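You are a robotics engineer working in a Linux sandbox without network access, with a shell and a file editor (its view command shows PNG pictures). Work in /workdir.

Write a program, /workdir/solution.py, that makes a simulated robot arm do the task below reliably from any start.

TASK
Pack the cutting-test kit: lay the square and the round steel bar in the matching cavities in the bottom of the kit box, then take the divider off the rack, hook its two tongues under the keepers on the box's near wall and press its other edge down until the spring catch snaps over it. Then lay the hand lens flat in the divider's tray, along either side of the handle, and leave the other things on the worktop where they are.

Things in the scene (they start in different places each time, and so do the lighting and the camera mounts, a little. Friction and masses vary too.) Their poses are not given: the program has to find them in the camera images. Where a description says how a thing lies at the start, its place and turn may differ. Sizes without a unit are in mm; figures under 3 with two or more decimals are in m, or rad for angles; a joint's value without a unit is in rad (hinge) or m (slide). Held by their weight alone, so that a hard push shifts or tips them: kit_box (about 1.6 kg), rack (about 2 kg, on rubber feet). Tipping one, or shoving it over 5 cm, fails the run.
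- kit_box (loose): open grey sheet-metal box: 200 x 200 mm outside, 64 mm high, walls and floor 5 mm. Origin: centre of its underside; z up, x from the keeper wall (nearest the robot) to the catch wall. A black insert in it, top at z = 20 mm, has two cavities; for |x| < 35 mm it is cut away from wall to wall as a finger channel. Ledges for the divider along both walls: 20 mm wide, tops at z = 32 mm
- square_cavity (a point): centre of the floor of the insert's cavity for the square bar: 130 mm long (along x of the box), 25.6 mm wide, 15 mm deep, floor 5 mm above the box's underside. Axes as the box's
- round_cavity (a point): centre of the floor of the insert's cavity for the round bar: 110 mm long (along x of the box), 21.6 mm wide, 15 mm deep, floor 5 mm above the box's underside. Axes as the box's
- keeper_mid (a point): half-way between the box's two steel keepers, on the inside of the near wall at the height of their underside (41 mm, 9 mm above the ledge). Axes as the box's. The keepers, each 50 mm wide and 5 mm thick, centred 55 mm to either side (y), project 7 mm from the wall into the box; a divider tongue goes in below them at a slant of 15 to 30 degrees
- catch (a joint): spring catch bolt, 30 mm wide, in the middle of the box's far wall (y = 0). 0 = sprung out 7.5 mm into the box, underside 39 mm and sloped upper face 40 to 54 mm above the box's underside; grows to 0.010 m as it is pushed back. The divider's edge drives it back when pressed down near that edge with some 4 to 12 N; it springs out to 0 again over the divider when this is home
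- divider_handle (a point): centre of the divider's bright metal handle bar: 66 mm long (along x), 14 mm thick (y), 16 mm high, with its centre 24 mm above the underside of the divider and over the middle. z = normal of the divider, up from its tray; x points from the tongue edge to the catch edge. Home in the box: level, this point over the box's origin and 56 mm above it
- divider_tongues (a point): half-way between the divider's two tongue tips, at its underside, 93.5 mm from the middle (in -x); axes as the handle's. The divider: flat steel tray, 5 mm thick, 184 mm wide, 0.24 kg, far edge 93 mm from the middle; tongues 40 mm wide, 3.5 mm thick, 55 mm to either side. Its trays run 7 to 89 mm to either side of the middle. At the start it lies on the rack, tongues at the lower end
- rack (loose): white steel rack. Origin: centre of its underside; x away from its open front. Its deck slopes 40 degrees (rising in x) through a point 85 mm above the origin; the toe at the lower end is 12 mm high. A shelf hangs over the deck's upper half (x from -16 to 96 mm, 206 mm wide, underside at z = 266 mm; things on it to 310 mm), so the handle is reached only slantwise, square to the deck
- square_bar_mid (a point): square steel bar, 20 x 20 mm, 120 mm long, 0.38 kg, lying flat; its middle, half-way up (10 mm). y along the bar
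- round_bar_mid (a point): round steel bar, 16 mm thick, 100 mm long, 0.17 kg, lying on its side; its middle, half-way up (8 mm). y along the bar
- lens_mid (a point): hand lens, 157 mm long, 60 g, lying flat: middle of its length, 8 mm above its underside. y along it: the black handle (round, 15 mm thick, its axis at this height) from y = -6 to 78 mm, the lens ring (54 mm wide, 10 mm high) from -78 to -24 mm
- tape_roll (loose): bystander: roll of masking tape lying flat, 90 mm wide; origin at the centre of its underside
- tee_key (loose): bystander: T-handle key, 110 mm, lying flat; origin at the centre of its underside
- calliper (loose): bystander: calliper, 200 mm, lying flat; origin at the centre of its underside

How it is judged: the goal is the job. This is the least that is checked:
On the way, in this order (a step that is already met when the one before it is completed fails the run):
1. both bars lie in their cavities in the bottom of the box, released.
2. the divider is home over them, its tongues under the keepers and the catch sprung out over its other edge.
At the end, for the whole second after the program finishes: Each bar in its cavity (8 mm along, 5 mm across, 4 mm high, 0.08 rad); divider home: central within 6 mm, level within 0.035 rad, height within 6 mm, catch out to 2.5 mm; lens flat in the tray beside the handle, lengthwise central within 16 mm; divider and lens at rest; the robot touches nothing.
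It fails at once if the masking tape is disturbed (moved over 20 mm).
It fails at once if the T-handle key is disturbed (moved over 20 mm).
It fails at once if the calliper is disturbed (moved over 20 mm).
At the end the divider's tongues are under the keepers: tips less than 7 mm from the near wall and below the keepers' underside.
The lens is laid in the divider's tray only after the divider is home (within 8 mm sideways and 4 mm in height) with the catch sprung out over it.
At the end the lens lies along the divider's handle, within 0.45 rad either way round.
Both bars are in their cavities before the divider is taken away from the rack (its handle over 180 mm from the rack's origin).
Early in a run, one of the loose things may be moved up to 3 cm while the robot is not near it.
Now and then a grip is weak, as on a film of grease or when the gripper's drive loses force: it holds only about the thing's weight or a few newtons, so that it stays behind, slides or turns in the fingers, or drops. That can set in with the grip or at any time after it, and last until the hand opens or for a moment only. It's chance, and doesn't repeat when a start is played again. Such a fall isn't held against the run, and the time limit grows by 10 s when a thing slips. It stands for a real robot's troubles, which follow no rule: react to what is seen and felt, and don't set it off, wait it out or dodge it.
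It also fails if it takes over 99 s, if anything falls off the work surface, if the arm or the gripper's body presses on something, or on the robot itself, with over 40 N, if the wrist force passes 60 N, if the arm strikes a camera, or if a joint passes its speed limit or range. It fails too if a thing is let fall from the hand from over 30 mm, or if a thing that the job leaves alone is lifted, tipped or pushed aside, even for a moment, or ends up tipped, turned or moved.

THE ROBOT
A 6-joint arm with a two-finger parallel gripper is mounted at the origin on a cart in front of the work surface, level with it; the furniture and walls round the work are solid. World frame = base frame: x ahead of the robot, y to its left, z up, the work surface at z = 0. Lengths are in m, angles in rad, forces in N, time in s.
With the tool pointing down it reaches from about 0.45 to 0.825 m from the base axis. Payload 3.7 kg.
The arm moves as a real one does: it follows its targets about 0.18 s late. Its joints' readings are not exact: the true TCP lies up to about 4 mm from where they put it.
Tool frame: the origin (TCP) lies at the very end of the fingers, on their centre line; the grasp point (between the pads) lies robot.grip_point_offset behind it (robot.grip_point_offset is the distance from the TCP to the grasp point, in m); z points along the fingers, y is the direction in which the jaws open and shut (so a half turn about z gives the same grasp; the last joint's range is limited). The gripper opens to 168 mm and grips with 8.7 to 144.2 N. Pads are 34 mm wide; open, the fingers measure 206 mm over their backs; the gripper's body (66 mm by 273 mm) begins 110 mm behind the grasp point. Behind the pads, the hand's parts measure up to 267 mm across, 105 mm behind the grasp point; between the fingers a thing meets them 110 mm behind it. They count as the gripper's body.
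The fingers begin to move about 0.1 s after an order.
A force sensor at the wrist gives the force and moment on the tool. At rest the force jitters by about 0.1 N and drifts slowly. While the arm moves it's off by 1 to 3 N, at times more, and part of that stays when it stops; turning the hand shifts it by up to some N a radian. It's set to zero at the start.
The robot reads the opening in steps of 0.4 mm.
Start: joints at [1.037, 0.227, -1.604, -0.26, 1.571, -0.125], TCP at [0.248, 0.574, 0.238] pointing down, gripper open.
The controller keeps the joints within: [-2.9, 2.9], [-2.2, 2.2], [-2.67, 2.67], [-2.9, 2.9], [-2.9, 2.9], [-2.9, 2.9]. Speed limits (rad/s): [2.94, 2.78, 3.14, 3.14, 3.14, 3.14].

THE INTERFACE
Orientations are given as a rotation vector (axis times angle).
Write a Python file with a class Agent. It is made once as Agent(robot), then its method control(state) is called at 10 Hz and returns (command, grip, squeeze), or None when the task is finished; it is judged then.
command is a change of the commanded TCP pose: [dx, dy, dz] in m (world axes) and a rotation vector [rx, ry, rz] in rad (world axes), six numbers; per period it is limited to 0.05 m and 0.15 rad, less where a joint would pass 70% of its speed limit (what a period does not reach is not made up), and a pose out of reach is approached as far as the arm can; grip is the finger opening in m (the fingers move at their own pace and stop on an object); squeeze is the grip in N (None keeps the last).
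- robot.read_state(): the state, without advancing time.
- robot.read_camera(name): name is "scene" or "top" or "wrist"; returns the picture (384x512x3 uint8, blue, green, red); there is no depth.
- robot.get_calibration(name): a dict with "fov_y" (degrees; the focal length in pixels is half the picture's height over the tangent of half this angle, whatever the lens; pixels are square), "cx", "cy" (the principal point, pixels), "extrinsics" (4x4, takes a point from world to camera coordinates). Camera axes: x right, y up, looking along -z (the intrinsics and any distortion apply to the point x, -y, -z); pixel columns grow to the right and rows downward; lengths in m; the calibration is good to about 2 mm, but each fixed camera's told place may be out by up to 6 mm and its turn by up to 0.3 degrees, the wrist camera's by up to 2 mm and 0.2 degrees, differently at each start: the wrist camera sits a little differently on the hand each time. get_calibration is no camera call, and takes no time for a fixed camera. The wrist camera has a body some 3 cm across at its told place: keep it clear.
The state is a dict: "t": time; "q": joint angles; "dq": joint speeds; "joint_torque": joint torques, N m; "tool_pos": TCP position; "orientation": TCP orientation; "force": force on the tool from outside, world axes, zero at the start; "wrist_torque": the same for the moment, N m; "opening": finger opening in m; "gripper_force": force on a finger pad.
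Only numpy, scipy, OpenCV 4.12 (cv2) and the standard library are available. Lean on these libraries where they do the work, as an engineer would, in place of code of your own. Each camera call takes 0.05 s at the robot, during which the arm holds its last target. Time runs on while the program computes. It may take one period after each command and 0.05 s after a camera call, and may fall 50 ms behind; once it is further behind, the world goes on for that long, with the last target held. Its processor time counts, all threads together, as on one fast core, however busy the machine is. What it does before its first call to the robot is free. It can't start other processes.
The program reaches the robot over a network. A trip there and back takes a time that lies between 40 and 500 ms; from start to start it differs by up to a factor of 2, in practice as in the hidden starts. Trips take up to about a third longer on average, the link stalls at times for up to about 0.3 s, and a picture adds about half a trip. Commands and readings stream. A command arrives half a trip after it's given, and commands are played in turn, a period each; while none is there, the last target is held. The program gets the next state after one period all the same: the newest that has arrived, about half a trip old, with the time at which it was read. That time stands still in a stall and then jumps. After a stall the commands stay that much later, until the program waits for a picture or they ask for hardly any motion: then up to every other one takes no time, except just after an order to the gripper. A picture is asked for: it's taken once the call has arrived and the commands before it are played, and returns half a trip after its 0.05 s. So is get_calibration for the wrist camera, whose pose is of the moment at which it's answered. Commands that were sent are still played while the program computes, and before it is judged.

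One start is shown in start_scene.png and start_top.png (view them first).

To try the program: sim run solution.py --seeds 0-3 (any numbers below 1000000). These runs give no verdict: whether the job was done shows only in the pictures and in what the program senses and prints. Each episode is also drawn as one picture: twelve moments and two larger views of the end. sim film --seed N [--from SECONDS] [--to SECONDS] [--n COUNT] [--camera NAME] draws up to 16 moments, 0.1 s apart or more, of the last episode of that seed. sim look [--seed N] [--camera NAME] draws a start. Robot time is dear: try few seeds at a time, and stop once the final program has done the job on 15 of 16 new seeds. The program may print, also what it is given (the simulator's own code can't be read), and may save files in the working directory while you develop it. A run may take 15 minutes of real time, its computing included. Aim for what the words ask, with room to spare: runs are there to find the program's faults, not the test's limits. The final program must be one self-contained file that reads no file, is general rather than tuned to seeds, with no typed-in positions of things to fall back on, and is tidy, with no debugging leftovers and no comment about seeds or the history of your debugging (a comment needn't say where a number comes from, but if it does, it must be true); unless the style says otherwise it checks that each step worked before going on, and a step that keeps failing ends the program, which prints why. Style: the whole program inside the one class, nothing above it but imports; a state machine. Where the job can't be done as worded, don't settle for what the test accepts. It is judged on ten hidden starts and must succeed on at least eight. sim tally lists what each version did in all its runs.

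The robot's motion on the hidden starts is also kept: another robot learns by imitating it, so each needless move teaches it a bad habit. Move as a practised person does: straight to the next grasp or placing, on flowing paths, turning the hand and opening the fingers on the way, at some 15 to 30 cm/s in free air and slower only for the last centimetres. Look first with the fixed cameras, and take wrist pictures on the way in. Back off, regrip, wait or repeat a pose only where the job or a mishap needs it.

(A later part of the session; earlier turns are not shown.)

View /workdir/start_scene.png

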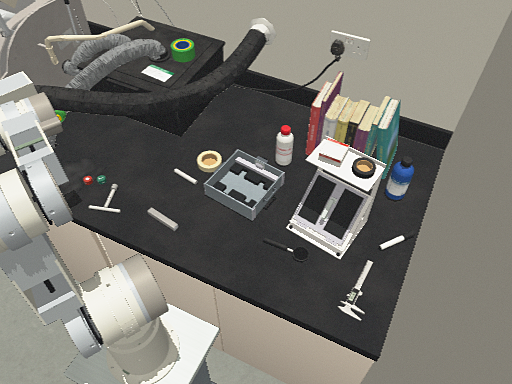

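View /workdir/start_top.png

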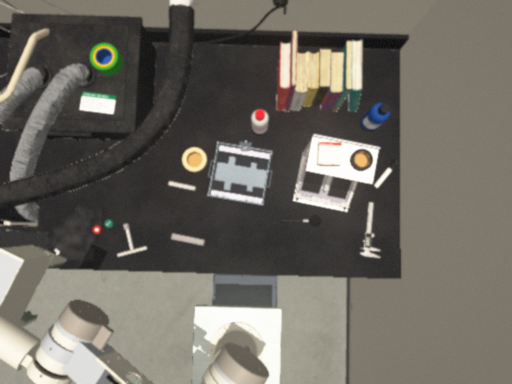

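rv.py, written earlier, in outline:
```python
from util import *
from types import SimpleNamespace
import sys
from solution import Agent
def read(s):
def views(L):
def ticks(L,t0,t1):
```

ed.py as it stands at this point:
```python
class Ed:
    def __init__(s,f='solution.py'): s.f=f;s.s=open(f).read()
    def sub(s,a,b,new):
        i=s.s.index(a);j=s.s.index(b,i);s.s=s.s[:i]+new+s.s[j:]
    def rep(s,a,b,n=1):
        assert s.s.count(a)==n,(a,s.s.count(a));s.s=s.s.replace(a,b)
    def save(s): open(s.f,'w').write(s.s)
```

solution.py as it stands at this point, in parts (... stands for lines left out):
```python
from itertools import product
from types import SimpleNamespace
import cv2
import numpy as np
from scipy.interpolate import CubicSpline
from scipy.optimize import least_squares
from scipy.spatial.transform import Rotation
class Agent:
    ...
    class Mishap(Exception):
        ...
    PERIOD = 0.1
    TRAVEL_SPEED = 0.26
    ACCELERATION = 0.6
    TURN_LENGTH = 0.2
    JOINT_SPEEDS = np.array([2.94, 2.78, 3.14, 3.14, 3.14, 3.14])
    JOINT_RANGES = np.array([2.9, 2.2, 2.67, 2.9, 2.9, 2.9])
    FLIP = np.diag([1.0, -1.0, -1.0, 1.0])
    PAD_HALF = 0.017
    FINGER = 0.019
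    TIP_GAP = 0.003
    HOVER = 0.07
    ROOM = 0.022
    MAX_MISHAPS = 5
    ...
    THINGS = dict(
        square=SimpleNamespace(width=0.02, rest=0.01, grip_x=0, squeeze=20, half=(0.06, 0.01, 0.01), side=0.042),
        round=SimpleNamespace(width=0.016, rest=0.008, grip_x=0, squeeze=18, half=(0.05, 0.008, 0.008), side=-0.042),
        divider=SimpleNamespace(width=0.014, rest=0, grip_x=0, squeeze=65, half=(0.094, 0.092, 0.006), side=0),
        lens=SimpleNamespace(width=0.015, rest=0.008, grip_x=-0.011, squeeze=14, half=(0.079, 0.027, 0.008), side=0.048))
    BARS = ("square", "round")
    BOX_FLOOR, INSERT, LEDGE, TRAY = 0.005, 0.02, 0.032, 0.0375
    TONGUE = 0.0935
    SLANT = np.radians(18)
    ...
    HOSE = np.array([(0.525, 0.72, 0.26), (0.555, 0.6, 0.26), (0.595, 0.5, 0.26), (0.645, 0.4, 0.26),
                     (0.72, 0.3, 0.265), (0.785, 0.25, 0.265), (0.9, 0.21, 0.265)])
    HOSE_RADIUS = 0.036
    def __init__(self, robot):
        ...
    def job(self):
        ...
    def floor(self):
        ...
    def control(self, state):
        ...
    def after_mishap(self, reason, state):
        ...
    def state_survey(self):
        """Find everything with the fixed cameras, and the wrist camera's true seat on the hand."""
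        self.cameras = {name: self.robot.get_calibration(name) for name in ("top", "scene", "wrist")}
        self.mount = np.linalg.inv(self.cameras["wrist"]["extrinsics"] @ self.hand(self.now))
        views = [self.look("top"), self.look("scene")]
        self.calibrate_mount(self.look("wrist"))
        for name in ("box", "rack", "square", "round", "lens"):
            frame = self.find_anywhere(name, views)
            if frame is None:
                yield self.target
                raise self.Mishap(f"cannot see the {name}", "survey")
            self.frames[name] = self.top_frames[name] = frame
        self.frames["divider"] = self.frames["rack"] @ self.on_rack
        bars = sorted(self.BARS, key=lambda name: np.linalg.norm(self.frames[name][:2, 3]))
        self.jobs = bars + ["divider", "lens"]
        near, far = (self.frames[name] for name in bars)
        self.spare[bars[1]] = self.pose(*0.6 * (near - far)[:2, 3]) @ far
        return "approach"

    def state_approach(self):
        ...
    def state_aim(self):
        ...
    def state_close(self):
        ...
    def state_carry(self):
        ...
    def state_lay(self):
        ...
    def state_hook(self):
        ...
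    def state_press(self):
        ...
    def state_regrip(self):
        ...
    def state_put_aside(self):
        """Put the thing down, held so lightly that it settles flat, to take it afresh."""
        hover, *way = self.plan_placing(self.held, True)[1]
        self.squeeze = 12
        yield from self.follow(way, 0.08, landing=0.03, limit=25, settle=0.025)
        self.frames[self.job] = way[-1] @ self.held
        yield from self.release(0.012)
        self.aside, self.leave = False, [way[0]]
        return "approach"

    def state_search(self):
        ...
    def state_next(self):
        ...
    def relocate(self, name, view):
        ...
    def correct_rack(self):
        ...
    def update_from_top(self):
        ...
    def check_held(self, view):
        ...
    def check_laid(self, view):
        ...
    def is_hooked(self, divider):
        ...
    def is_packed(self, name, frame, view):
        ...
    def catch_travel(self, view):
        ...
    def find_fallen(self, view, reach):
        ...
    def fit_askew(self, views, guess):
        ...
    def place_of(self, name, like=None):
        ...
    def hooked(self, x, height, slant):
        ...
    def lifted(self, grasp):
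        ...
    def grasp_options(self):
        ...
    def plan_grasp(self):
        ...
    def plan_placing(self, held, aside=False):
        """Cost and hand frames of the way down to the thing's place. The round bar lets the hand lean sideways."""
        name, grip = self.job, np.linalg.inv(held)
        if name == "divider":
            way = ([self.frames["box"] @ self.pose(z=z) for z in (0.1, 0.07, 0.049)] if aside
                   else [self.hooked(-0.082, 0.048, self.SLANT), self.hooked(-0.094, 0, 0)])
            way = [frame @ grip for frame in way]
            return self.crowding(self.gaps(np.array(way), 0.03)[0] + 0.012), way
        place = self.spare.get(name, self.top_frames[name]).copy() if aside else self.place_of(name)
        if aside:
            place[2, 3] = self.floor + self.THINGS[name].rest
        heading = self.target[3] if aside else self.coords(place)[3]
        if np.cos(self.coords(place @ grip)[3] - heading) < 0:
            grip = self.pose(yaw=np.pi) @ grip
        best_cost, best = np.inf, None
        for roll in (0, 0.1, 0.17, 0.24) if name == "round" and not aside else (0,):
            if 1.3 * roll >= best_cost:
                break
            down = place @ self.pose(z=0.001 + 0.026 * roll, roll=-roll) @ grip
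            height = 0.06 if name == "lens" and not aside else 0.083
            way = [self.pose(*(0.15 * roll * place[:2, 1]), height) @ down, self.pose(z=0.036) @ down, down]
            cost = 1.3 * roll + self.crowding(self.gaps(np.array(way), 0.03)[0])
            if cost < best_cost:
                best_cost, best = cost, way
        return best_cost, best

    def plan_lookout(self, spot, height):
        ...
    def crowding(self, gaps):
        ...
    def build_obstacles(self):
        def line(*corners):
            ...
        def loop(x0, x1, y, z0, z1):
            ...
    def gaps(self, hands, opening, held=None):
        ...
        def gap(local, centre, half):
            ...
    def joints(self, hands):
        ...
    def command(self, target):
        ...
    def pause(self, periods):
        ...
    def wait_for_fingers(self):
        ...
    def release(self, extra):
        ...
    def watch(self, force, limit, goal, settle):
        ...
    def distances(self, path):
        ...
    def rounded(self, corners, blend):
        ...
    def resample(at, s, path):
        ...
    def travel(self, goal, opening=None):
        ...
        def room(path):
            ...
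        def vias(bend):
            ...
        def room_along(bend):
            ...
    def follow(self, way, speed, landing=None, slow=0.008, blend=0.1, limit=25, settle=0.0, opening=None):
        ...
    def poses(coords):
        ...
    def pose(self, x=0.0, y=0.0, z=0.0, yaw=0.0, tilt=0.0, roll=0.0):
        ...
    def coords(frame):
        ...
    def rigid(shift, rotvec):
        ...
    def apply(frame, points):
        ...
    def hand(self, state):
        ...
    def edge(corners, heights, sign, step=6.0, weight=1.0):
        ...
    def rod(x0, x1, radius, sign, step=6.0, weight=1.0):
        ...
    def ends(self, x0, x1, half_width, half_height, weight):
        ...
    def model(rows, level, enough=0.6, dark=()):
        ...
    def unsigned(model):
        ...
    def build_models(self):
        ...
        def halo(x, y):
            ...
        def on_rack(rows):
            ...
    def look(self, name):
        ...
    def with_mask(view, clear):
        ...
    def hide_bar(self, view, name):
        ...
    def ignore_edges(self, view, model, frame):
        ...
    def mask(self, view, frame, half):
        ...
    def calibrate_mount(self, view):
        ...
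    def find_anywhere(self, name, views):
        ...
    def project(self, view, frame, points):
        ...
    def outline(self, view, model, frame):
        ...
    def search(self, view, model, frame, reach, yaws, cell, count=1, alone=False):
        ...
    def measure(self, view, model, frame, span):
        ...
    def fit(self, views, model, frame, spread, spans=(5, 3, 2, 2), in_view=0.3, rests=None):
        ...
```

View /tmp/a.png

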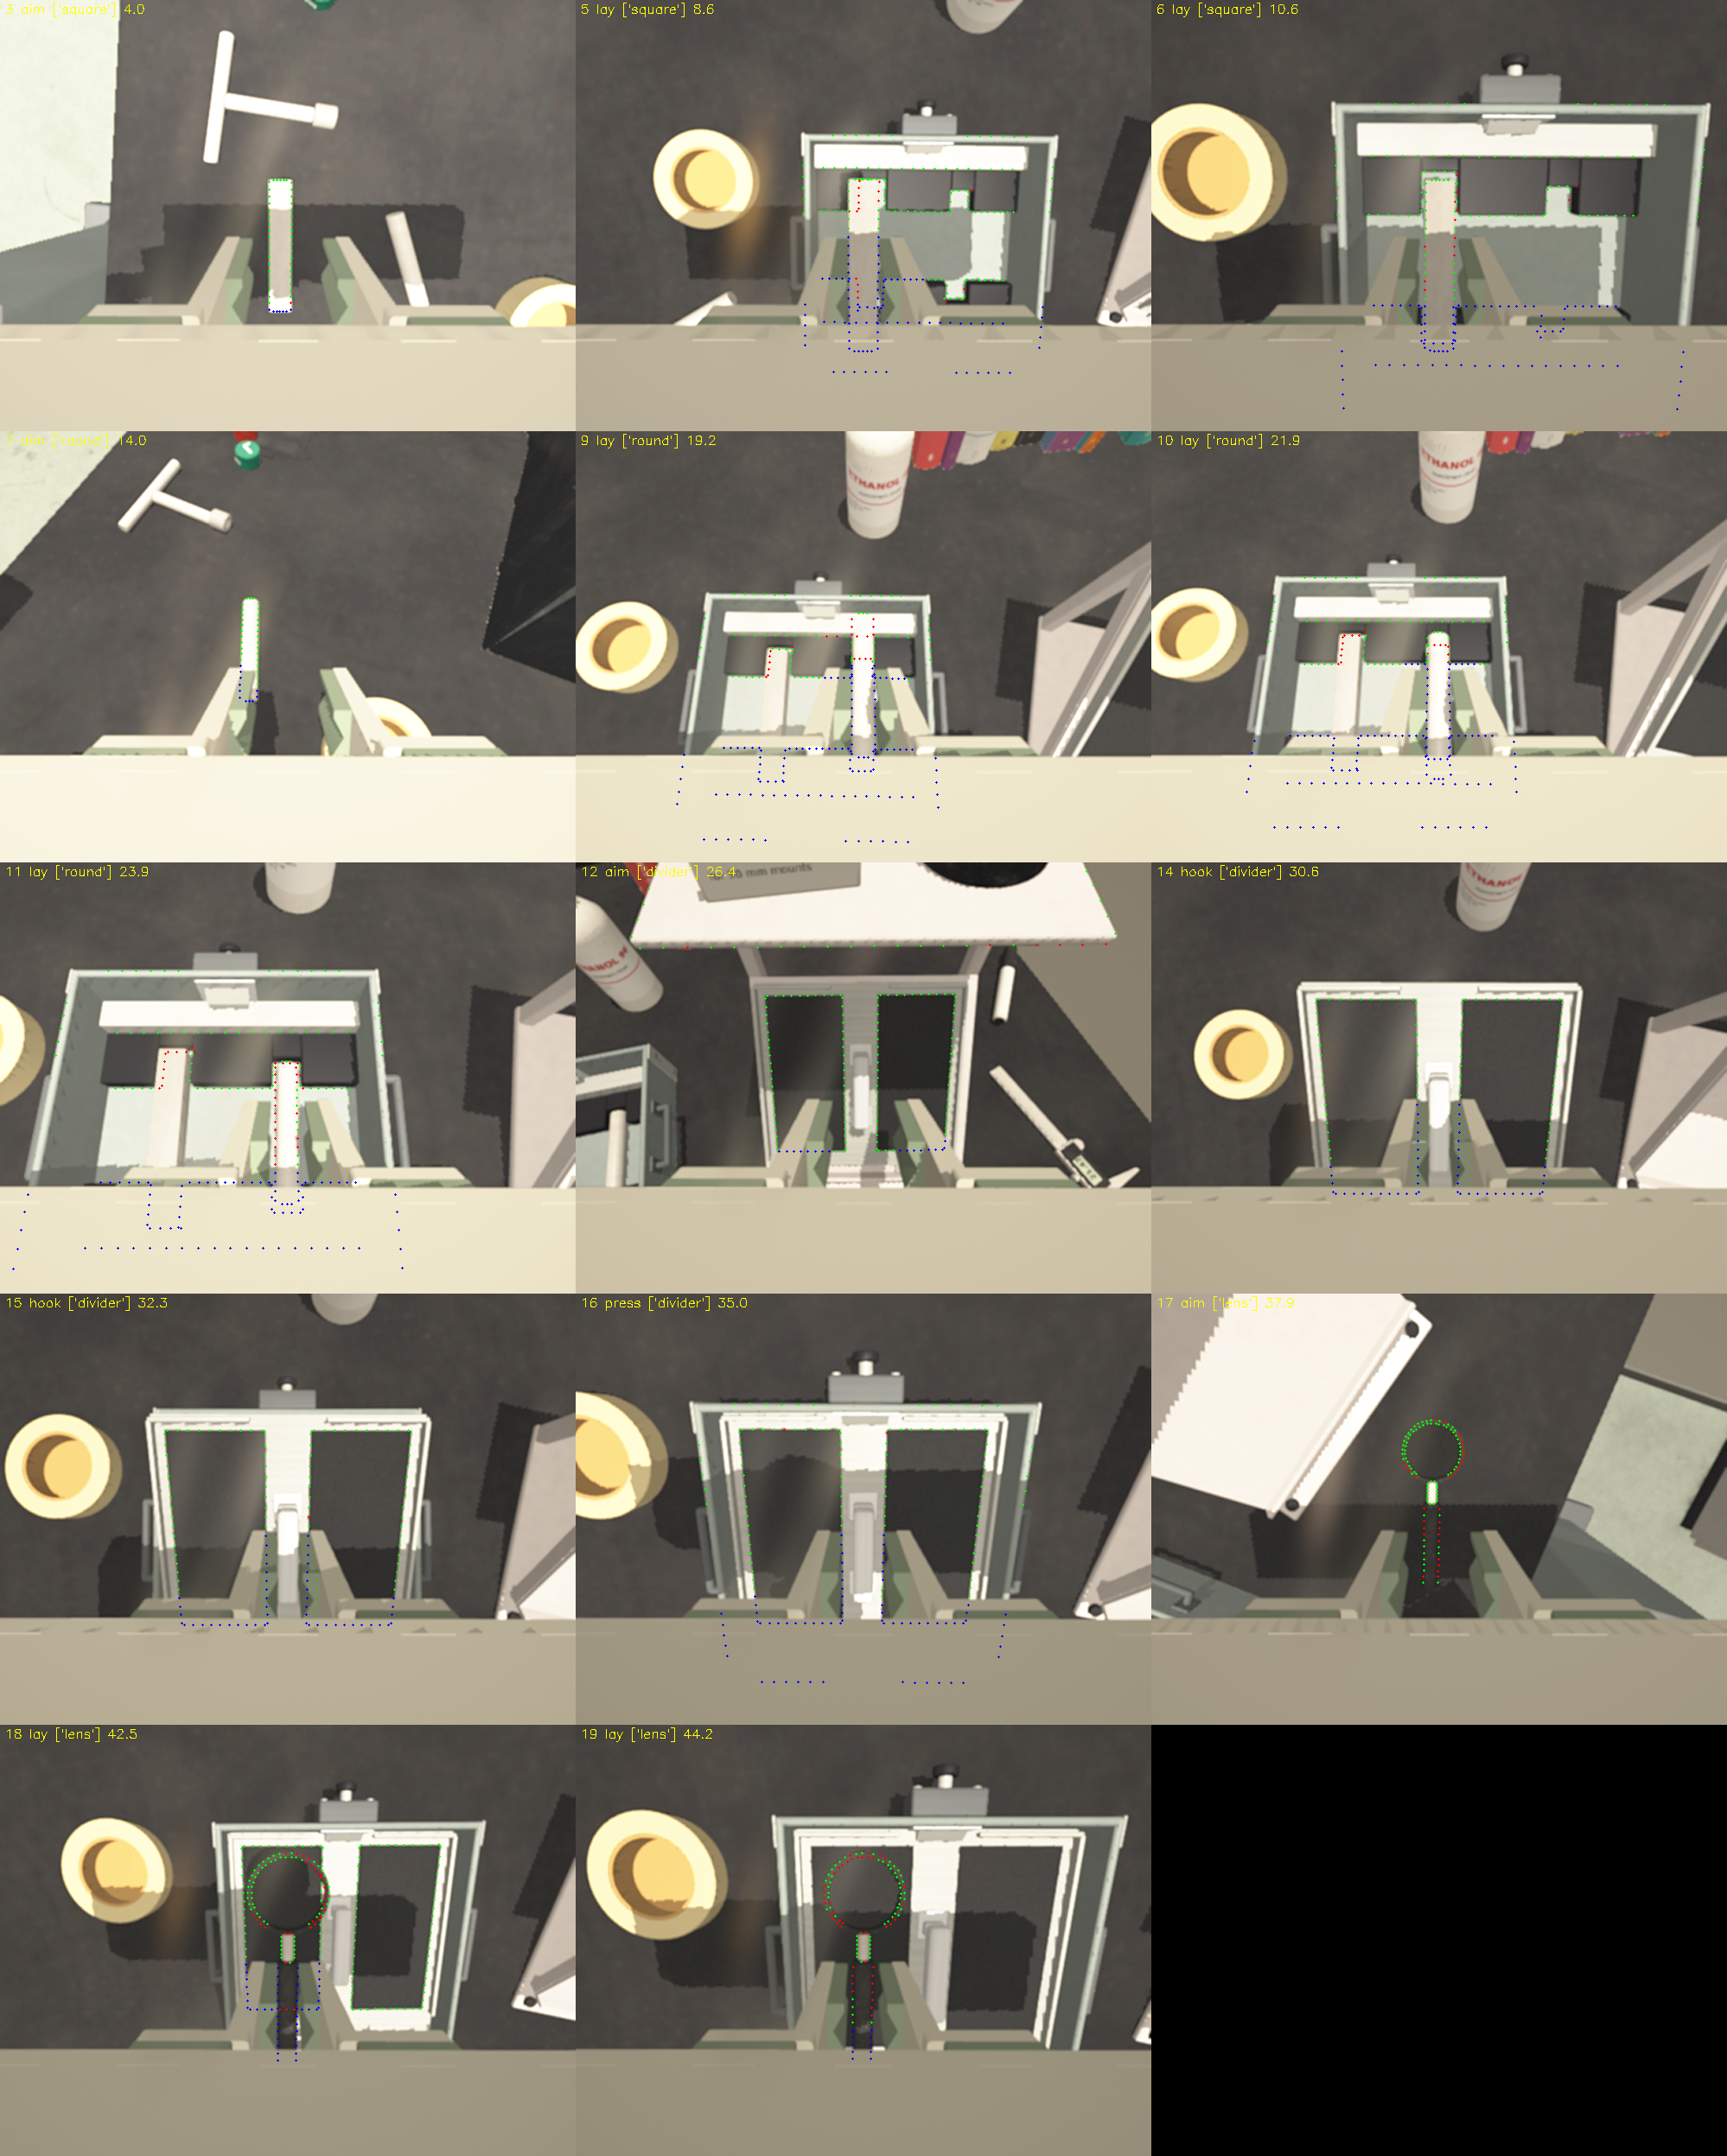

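```bash
cd /workdir && cat > t10.py <<'P'
from rv import *
a=Agent(None);L=read('19');V=views(L);m=[e for e in L if e[0]=='view'][-1][-1];print(m[:3,3])
for n in a.BARS:
  t=a.THINGS[n]
  for lean in (0,.15,.25,.35,.45,.55,.65):
    r=[]
    for shift in (0,-.016,.008):
      x=shift+np.clip(.03*lean,0,.008)
      g=a.pose(x,0,a.PAD_HALF*np.sin(lean)-(t.rest-.004),tilt=lean)
      z=.005+t.rest+.083
      eye=(a.pose(z=z)@g@m)[:3,3];end=np.array([t.half[0],0,z+t.rest])
      e2=end-(0,0,2*t.rest)
      r.append(max(eye[0]+(e[0]-eye[0])*(eye[2]-.02)/(eye[2]-e[2]) for e in (end,e2)))
    print(n,lean,np.round(np.array(r)*1000))
P
python3 t10.py
```

```text
[0.0905 0.0047 0.2206]
square 0 [51. 56. 48.]
square 0.15 [60. 66. 57.]
square 0.25 [68. 74. 64.]
square 0.35 [76. 83. 73.]
square 0.45 [85. 92. 82.]
square 0.55 [ 95. 101.  92.]
square 0.65 [104. 111. 101.]
round 0 [38. 43. 35.]
round 0.15 [47. 52. 45.]
round 0.25 [53. 59. 50.]
round 0.35 [62. 68. 59.]
round 0.45 [70. 76. 67.]
round 0.55 [79. 85. 76.]
round 0.65 [88. 94. 85.]
```

```bash
cd /workdir && python3 - <<'P'
from ed import Ed
e=Ed()
e.rep("""            way = [self.pose(*(0.15 * roll * place[:2, 1]), height) @ down, self.pose(z=0.036) @ down, down]
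""","""            # A leaning hand stops short, so that the bar's end shows against the black insert, not the bright ledge.
            short = max(self.THINGS[name].half[0] + 0.085 * self.coords(down)[4] - 0.08, 0) * (name in self.BARS and not aside)
            hover = self.pose(*(0.15 * roll * place[:2, 1] - short * place[:2, 0]), height) @ down
            way = [hover, self.pose(z=0.036) @ down, down]
""")
e.rep("        hover, *way = self.plan_placing(self.held, True)[1]\n","        way = self.plan_placing(self.held, True)[1][1:]\n")
e.rep("        near, far = (self.frames[name] for name in bars)\n","        # Once the near bar is gone, the far one can be put down towards its place.\n        near, far = (self.frames[name] for name in bars)\n")
e.save()
P
cat > presstail.py <<'P'

_Dev = Agent
class Agent(_Dev):
    once=True
    def state_press(s):
        if s.once:
            s.once=False; s.grip=s.width+0.002
        return (yield from super().state_press())
P
cat solution.py devtail.py presstail.py > pdev.py; sim run pdev.py --seeds 19 > /tmp/out_19.txt; d=$(grep -o 'runs/[0-9_]*' /tmp/out_19.txt | head -1); rm -rf runs/s19; mv $d runs/s19; cut -c1-170 /tmp/out_19.txt | sed -n '1,3p;20,200p'; python3 rv.py 19
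```

View /tmp/a.png

```text
seed 19: ran (43.51 s, 0.57 s of it while the program computed)
  peaks (forces smoothed over 0.04 s; joint_speed as a share of its limit): {'wrist_N': 9.61, 'joint_speed': 0.43}
  printed:
    13.3 aim ['round'] [0.6084 0.2182 0.069  1.9921 0.65   0.    ] cpu 0.00
       fit 7 ['round'] 1.00 [0.5546 0.2556 0.0065 1.9944 0.     0.    ] d [ 0.0008  0.0012  0.     -0.0477  0.      0.    ]
       fit 7 ['round'] 0.51 [0.5426 0.2823 0.0065 1.9927 0.     0.    ] d [ 0.     -0.0012  0.     -0.0494  0.      0.    ]
    15.0 close ['round'] [0.5513 0.2629 0.0104 1.9944 0.55   0.    ] cpu 0.00
       fit 8 ['box'] 0.87 [ 0.6112  0.0316  0.     -0.1303  0.      0.    ] d [-0.     -0.0002  0.      0.0007  0.      0.    ]
       fit 8 ['rack'] 0.90 [ 0.5613 -0.2761  0.     -0.366   0.      0.    ] d [-0.0001  0.0001  0.      0.0021  0.      0.    ]
    15.7 carry ['round'] [0.5518 0.2619 0.0131 1.9944 0.55   0.    ] cpu 0.11
    18.5 lay ['round'] [ 0.59   -0.0168  0.0985 -0.1305  0.55   -0.    ] cpu 0.00
       fit 9 ['round'] 1.00 [ 0.5817 -0.0149  0.0955 -0.1204  0.002  -0.    ] d [-0.0005 -0.0001 -0.     -0.0003  0.     -0.    ]
       fit 9 ['box'] 1.00 [ 0.6035  0.0239 -0.0049 -0.1278  0.      0.    ] d [ 0.0018  0.0002 -0.0034  0.0027  0.      0.    ]
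       fit 9 ['box'] 0.42 [ 0.5985 -0.0165 -0.0055 -0.1268  0.      0.    ] d [ 0.0022 -0.003  -0.004   0.0037  0.      0.    ]
       fit 10 ['box'] 1.00 [ 0.6045  0.0239 -0.0045 -0.128   0.      0.    ] d [ 0.001   0.0001  0.0005 -0.0002  0.      0.    ]
       fit 10 ['round'] 0.82 [ 0.5997 -0.0171  0.0085  3.0127  0.      0.    ] d [-0.0005 -0.0008  0.     -0.0009  0.      0.    ]
    20.6 approach ['divider'] [ 0.6061 -0.0187  0.016  -0.1278  0.55   -0.    ] cpu 0.02
    23.0 aim ['divider'] [ 0.5028 -0.265   0.1433 -0.3681  0.6981  0.    ] cpu 0.00
       fit 11 ['divider'] 1.00 [ 0.5548 -0.2817  0.0812 -0.3526  0.6977  0.001 ] d [-0.0006  0.0006 -0.0001  0.0119 -0.0004  0.011 ]
       fit 11 ['divider'] 0.75 [ 0.5832 -0.2921  0.1065 -0.3521  0.6992  0.0011] d [-0.0012  0.0011 -0.0001  0.0122  0.0011  0.0114]
       fit 11 ['shelf'] 0.58 [ 0.5562 -0.2859 -0.002  -0.3338  0.      0.    ] d [-0.0003 -0.0035  0.0004  0.0181  0.      0.    ]
    24.4 close ['divider'] [ 0.5473 -0.279   0.0908 -0.3526  0.6977  0.001 ] cpu 0.00
       fit 12 ['box'] 0.99 [ 0.6113  0.0322  0.     -0.1303  0.      0.    ] d [-0.      0.0004  0.      0.0008  0.      0.    ]
    25.0 carry ['divider'] [ 0.5455 -0.2783  0.093  -0.3526  0.6977  0.001 ] cpu 0.13
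    27.1 hook ['divider'] [ 0.6075  0.0235  0.1163 -0.128   0.3142 -0.    ] cpu 0.00
       fit 13 ['divider'] 1.00 [ 0.6106  0.0212  0.1049 -0.1322  0.3165  0.0012] d [-0.0005  0.     -0.0005 -0.0019 -0.0008  0.0007]
       fit 14 ['divider'] 1.00 [ 0.6025  0.0242  0.0575 -0.1278  0.2989 -0.0004] d [-0.      0.     -0.0001 -0.0003 -0.0007  0.0005]
    28.9 press ['divider'] [ 0.5981  0.0247  0.0674 -0.1259  0.2814 -0.0014] cpu 0.02
       fit 15 ['rim'] 1.00 [ 0.6036  0.0238 -0.003  -0.1291  0.      0.    ] d [-0.0008 -0.0002  0.0015 -0.0011  0.      0.    ]
       fit 15 ['divider'] 1.00 [ 0.6015  0.0239  0.0299 -0.13   -0.0059  0.0065] d [-0.0021 -0.0001  0.0009 -0.0009 -0.0059  0.0065]
       fit 15 ['divider'] 1.00 [ 0.6016  0.0239  0.0299 -0.1298 -0.0032  0.0065] d [-0.0016 -0.0001 -0.0046 -0.0008 -0.0632  0.0065]
       fit 15 ['divider'] 0.62 [ 0.6023  0.0238  0.0315 -0.1312  0.0791  0.006 ] d [-0.0012 -0.0001 -0.0087 -0.0021 -0.0409  0.0057]
       catch -0.0005000000000000004
    31.6 approach ['lens'] [ 0.6047  0.0238  0.0449 -0.1258 -0.0265 -0.0011] cpu 0.08
    34.3 aim ['lens'] [ 0.3746 -0.1937  0.074  -1.2718  0.      0.    ] cpu 0.00
       fit 16 ['lens'] 0.78 [ 0.3847 -0.2022  0.0056 -1.2981  0.      0.    ] d [ 0.0001 -0.0003 -0.      0.0237  0.      0.    ]
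       fit 16 ['lens'] 0.40 [ 0.3704 -0.1555  0.0056 -1.2312  0.      0.    ] d [ 0.0013 -0.0003  0.      0.0406  0.      0.    ]
    35.8 close ['lens'] [ 0.3818 -0.1916  0.0016 -1.2981  0.      0.    ] cpu 0.00
    36.4 carry ['lens'] [ 0.3818 -0.1916  0.0045 -1.2981  0.      0.    ] cpu 0.17
    38.9 lay ['lens'] [ 0.6009  0.0725  0.0995 -0.1291  0.      0.    ] cpu 0.00
       fit 17 ['lens'] 0.82 [ 0.6111  0.0697  0.103  -0.1372  0.0013 -0.0002] d [ 0.0004  0.0001 -0.001  -0.0004  0.      0.    ]
       fit 17 ['divider'] 1.00 [ 0.6014  0.0237  0.0281 -0.1297 -0.0025  0.0009] d [-0.0001 -0.0003 -0.0018  0.0004  0.0035 -0.0057]
       fit 17 ['divider'] 0.82 [ 0.5646  0.0292  0.0306 -0.1283 -0.0036  0.006 ] d [ 0.0002  0.0004  0.0004  0.0017  0.0023 -0.0005]
       fit 18 ['lens'] 0.70 [ 0.6125  0.0712  0.0426 -0.12   -0.0003  0.    ] d [ 0.0007  0.0002  0.      0.0091 -0.0003  0.    ]
    40.7 next [] [ 0.6009  0.0725  0.0422 -0.1291  0.      0.    ] cpu 0.02
    42.1 s: the kit is packed
    42.1 done [] [ 0.6009  0.0725  0.1045 -0.1291  0.      0.    ] cpu 0.00
seed 19 drawn, picture: /workdir/pics/film_45_19.png
1 run
```

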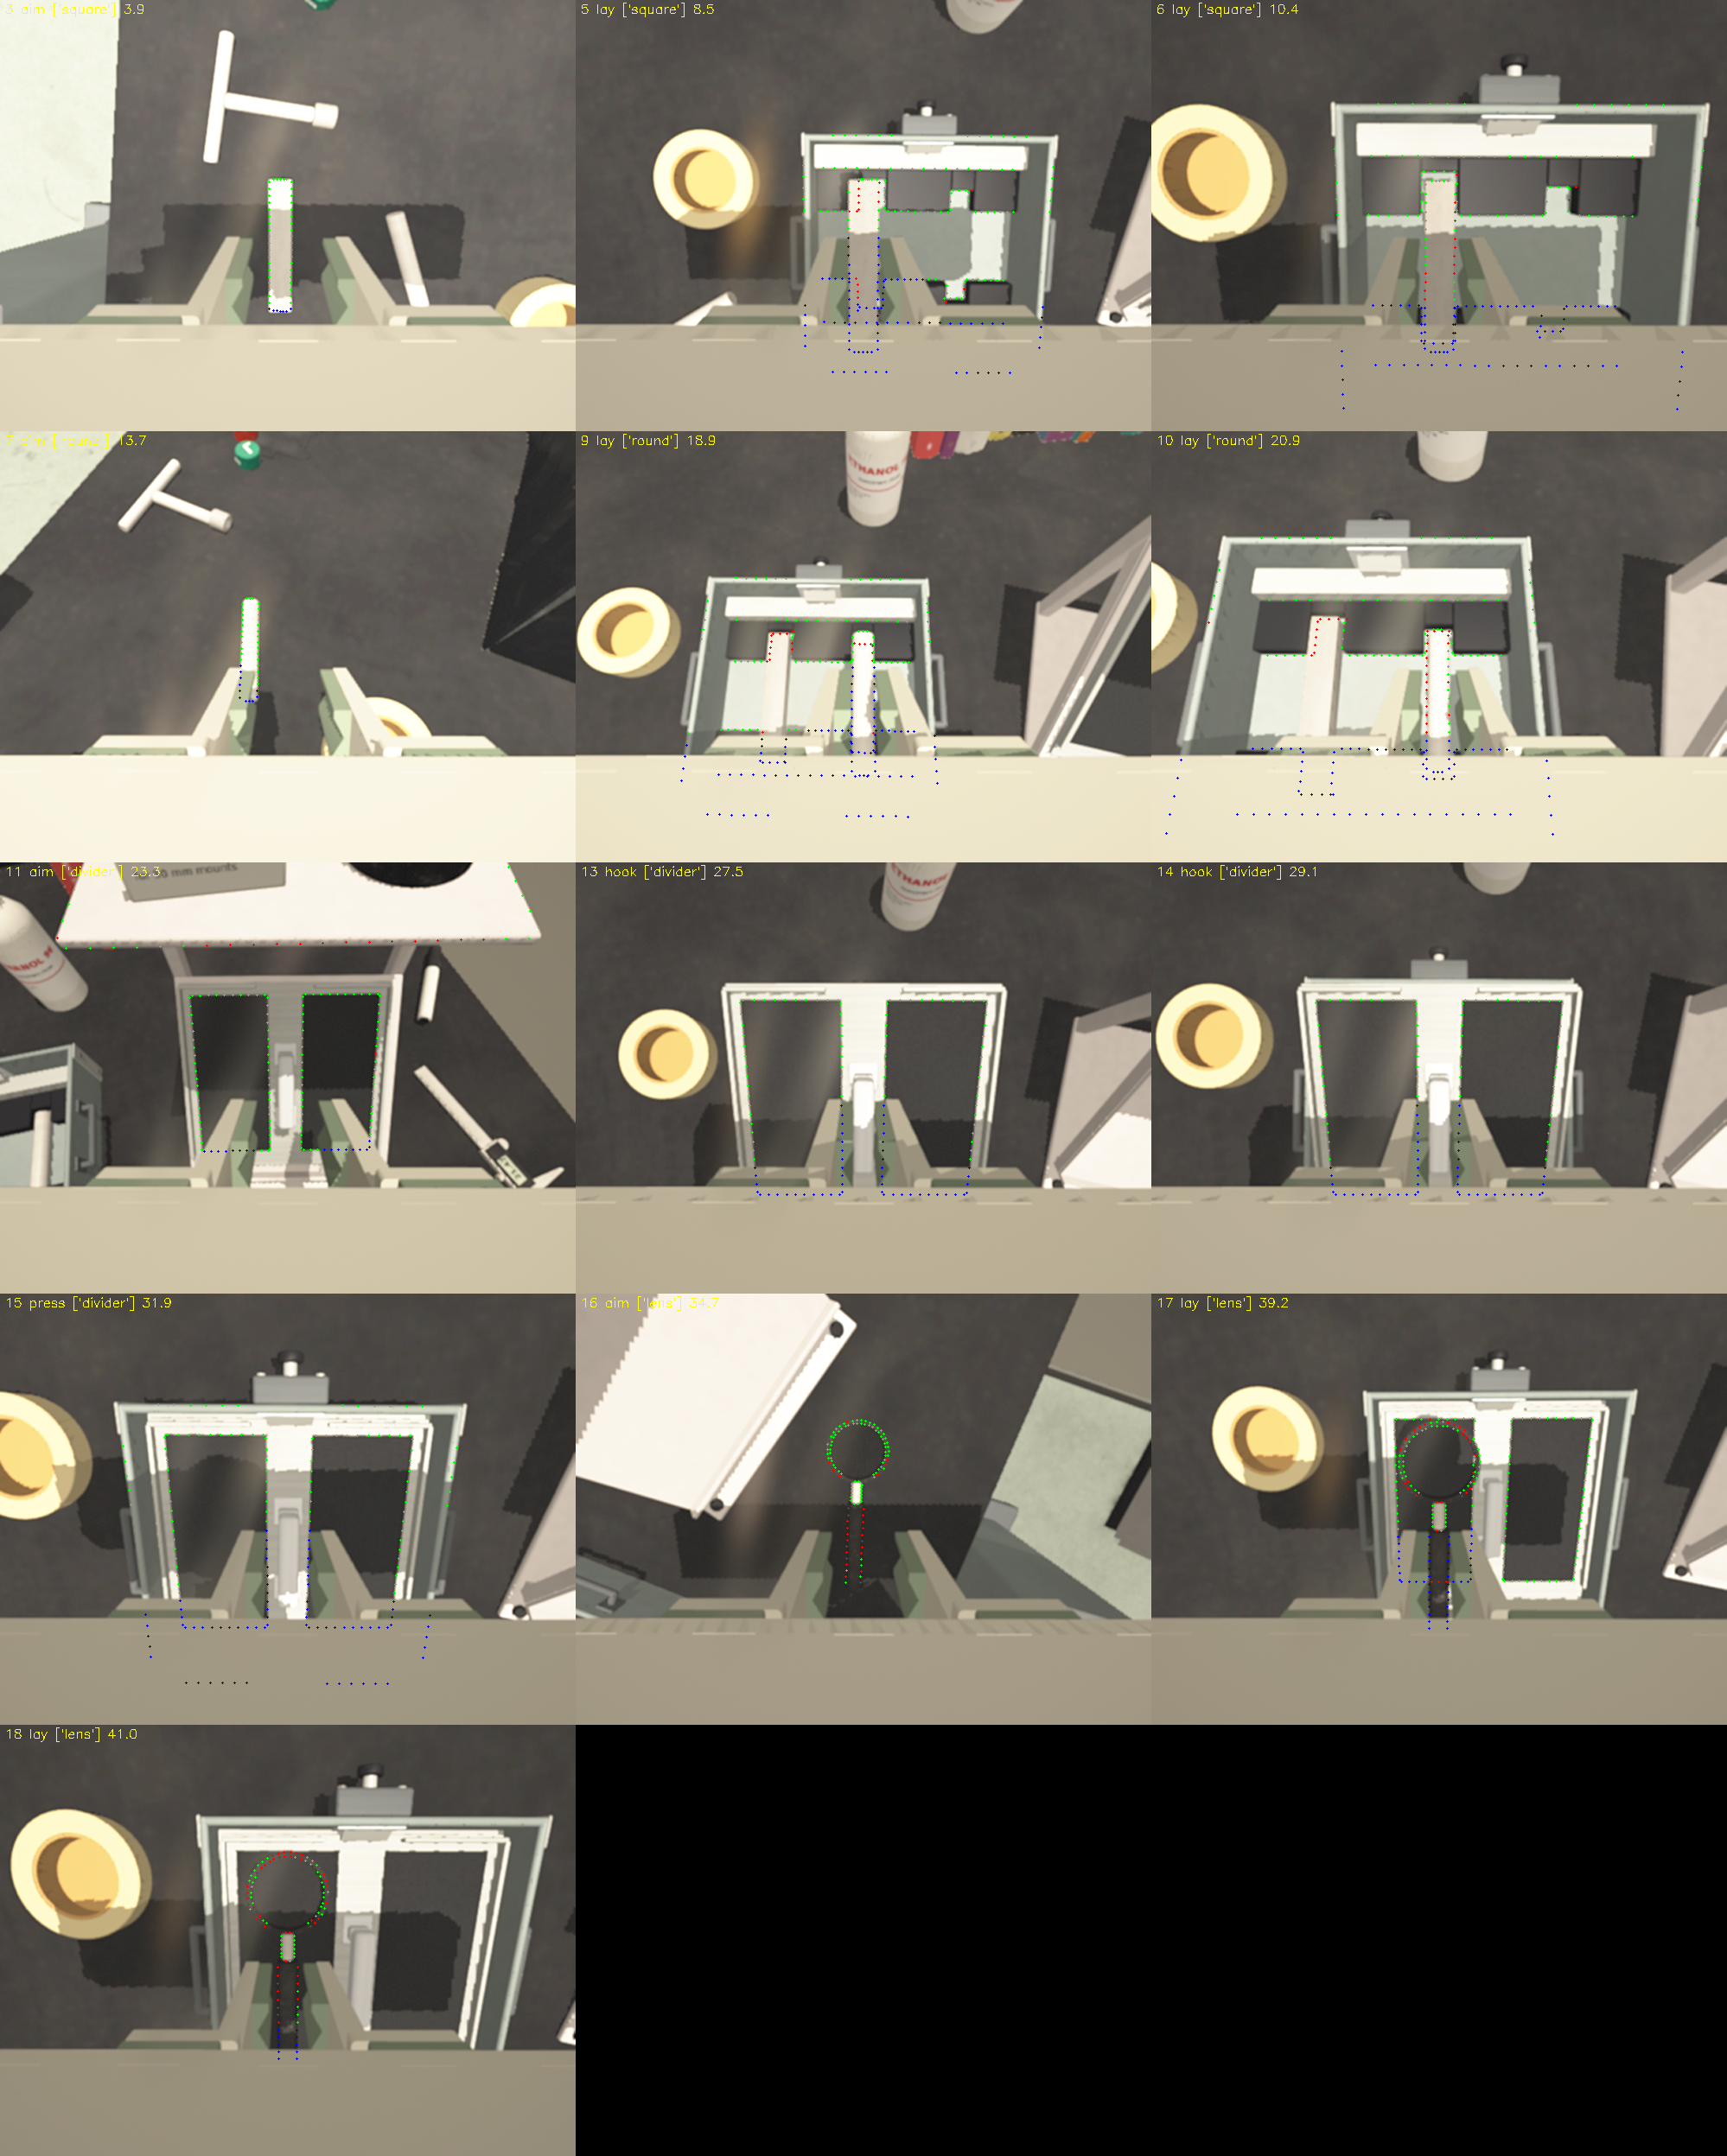

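```bash
cd /workdir && cat > presstail.py <<'P'

_Dev = Agent
class Agent(_Dev):
    once=True
    def follow(s,way,*a,**k):
        if s.state=='press' and s.once:
            s.once=False; way=way[:-1]; way[-1]=s.hooked(-0.0942,0.001,0.075)@np.linalg.inv(s.held)
        return (yield from super().follow(way,*a,**k))
P
cat solution.py devtail.py presstail.py > pdev.py; sim run pdev.py --seeds 13 > /tmp/out_13.txt; d=$(grep -o 'runs/[0-9_]*' /tmp/out_13.txt | head -1); rm -rf runs/s13; mv $d runs/s13; cut -c1-170 /tmp/out_13.txt | sed -n '1,3p;/hook/,200p'; python3 rv.py 13
```

View /tmp/a.png

```text
seed 13: ran (44.48 s, 0.4 s of it while the program computed)
  peaks (forces smoothed over 0.04 s; joint_speed as a share of its limit): {'wrist_N': 10.82, 'joint_speed': 0.44}
  printed:
    26.0 hook ['divider'] [ 0.5748  0.0311  0.1192 -0.0677  0.3142  0.    ] cpu 0.00
       fit 13 ['divider'] 1.00 [ 0.5793  0.029   0.1083 -0.0712  0.3168  0.    ] d [ 0.0003  0.0001 -0.0002 -0.0004 -0.0009  0.0001]
       fit 14 ['divider'] 1.00 [ 0.569   0.0318  0.06   -0.0674  0.2966  0.0001] d [-0.     -0.     -0.0001  0.0001 -0.0008  0.0003]
    27.8 press ['divider'] [ 0.5646  0.0318  0.0698 -0.0673  0.2819 -0.0003] cpu 0.02
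       fit 15 ['rim'] 1.00 [ 0.5714  0.0314 -0.0019 -0.068   0.      0.    ] d [-0.0004  0.0001 -0.0003 -0.0003  0.      0.    ]
       fit 15 ['divider'] 1.00 [ 0.5688  0.0316  0.0364 -0.0679  0.0542  0.0009] d [-0.0025 -0.      0.0063  0.0001  0.0542  0.0009]
       fit 15 ['divider'] 1.00 [ 0.5689  0.0316  0.0364 -0.0678  0.0558  0.0012] d [-0.0018 -0.      0.0008  0.0002 -0.0042  0.0012]
       fit 15 ['divider'] 1.00 [ 0.5689  0.0316  0.0364 -0.0678  0.0585  0.0011] d [-0.0019 -0.     -0.0047  0.0002 -0.0615  0.0012]
    30.5 s: divider: the catch has not snapped over it
    30.3 regrip ['divider'] [ 0.5691  0.0315  0.0505 -0.0676  0.0704 -0.0001] cpu 0.02
    30.8 close ['divider'] [ 0.5682  0.0316  0.0489 -0.0679  0.0542  0.0009] cpu 0.00
       fit 16 ['box'] 0.37 [ 0.5889  0.034   0.     -0.0751  0.      0.    ] d [0.001  0.0003 0.     0.0005 0.     0.    ]
    31.4 press ['divider'] [ 0.5685  0.0316  0.0484 -0.0679  0.0456  0.0008] cpu 0.00
       fit 17 ['rim'] 0.95 [ 0.5716  0.0315 -0.0018 -0.0684  0.      0.    ] d [ 0.0002  0.0001  0.0001 -0.0004  0.      0.    ]
       fit 17 ['divider'] 1.00 [ 0.5711  0.0316  0.0304 -0.0685 -0.0071  0.0018] d [-0.0004  0.0001  0.0002 -0.0001 -0.0071  0.0018]
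       fit 17 ['divider'] 1.00 [ 0.5711  0.0316  0.0304 -0.0682 -0.004   0.0013] d [-0.0001  0.0001 -0.0055  0.0003 -0.064   0.0013]
       fit 17 ['divider'] 0.47 [ 0.5739  0.0311  0.0348 -0.0712  0.15    0.0097] d [ 0.0027 -0.0003 -0.0069 -0.0027  0.03    0.0094]
       catch -0.0010000000000000009
    33.1 approach ['lens'] [ 0.5711  0.0315  0.047  -0.068  -0.028  -0.    ] cpu 0.11
    35.5 aim ['lens'] [ 0.4675 -0.1661  0.074  -1.1655  0.      0.    ] cpu 0.00
       fit 18 ['lens'] 0.81 [ 0.4841 -0.1937  0.0068 -1.2036  0.      0.    ] d [ 0.0009 -0.0007 -0.0001  0.0119  0.      0.    ]
       fit 18 ['lens'] 0.34 [ 0.4653 -0.1476  0.0069 -1.1562  0.      0.    ] d [-0.0014  0.0003  0.      0.0092  0.      0.    ]
    37.0 close ['lens'] [ 0.4801 -0.1835  0.0028 -1.2036  0.      0.    ] cpu 0.00
    37.6 carry ['lens'] [ 0.4801 -0.1835  0.0056 -1.2036  0.      0.    ] cpu 0.12
    39.9 lay ['lens'] [ 0.5659  0.08    0.1007 -0.0684  0.      0.    ] cpu 0.00
       fit 19 ['lens'] 0.88 [ 0.577   0.0778  0.1043 -0.0768  0.0012 -0.0001] d [ 0.0006  0.     -0.0007 -0.0001  0.      0.    ]
       fit 19 ['divider'] 1.00 [ 0.571   0.031   0.0285 -0.0702 -0.0062 -0.0023] d [-0.0001 -0.0007 -0.0019 -0.0017  0.001  -0.0041]
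       fit 19 ['divider'] 0.82 [ 0.5369  0.0342  0.0312 -0.0693 -0.0059  0.0014] d [ 0.0006  0.0003  0.0006 -0.0008  0.0012 -0.0004]
       fit 20 ['lens'] 0.77 [ 0.5775  0.0794  0.0434 -0.0629 -0.0011  0.    ] d [ 0.0007  0.0001 -0.0003  0.0055 -0.0011  0.    ]
    41.8 next [] [ 0.5659  0.08    0.0434 -0.0684  0.      0.    ] cpu 0.01
    43.1 s: the kit is packed
    43.1 done [] [ 0.5659  0.08    0.1057 -0.0684  0.      0.    ] cpu 0.00
seed 13 drawn, picture: /workdir/pics/film_46_13.png
1 run
```

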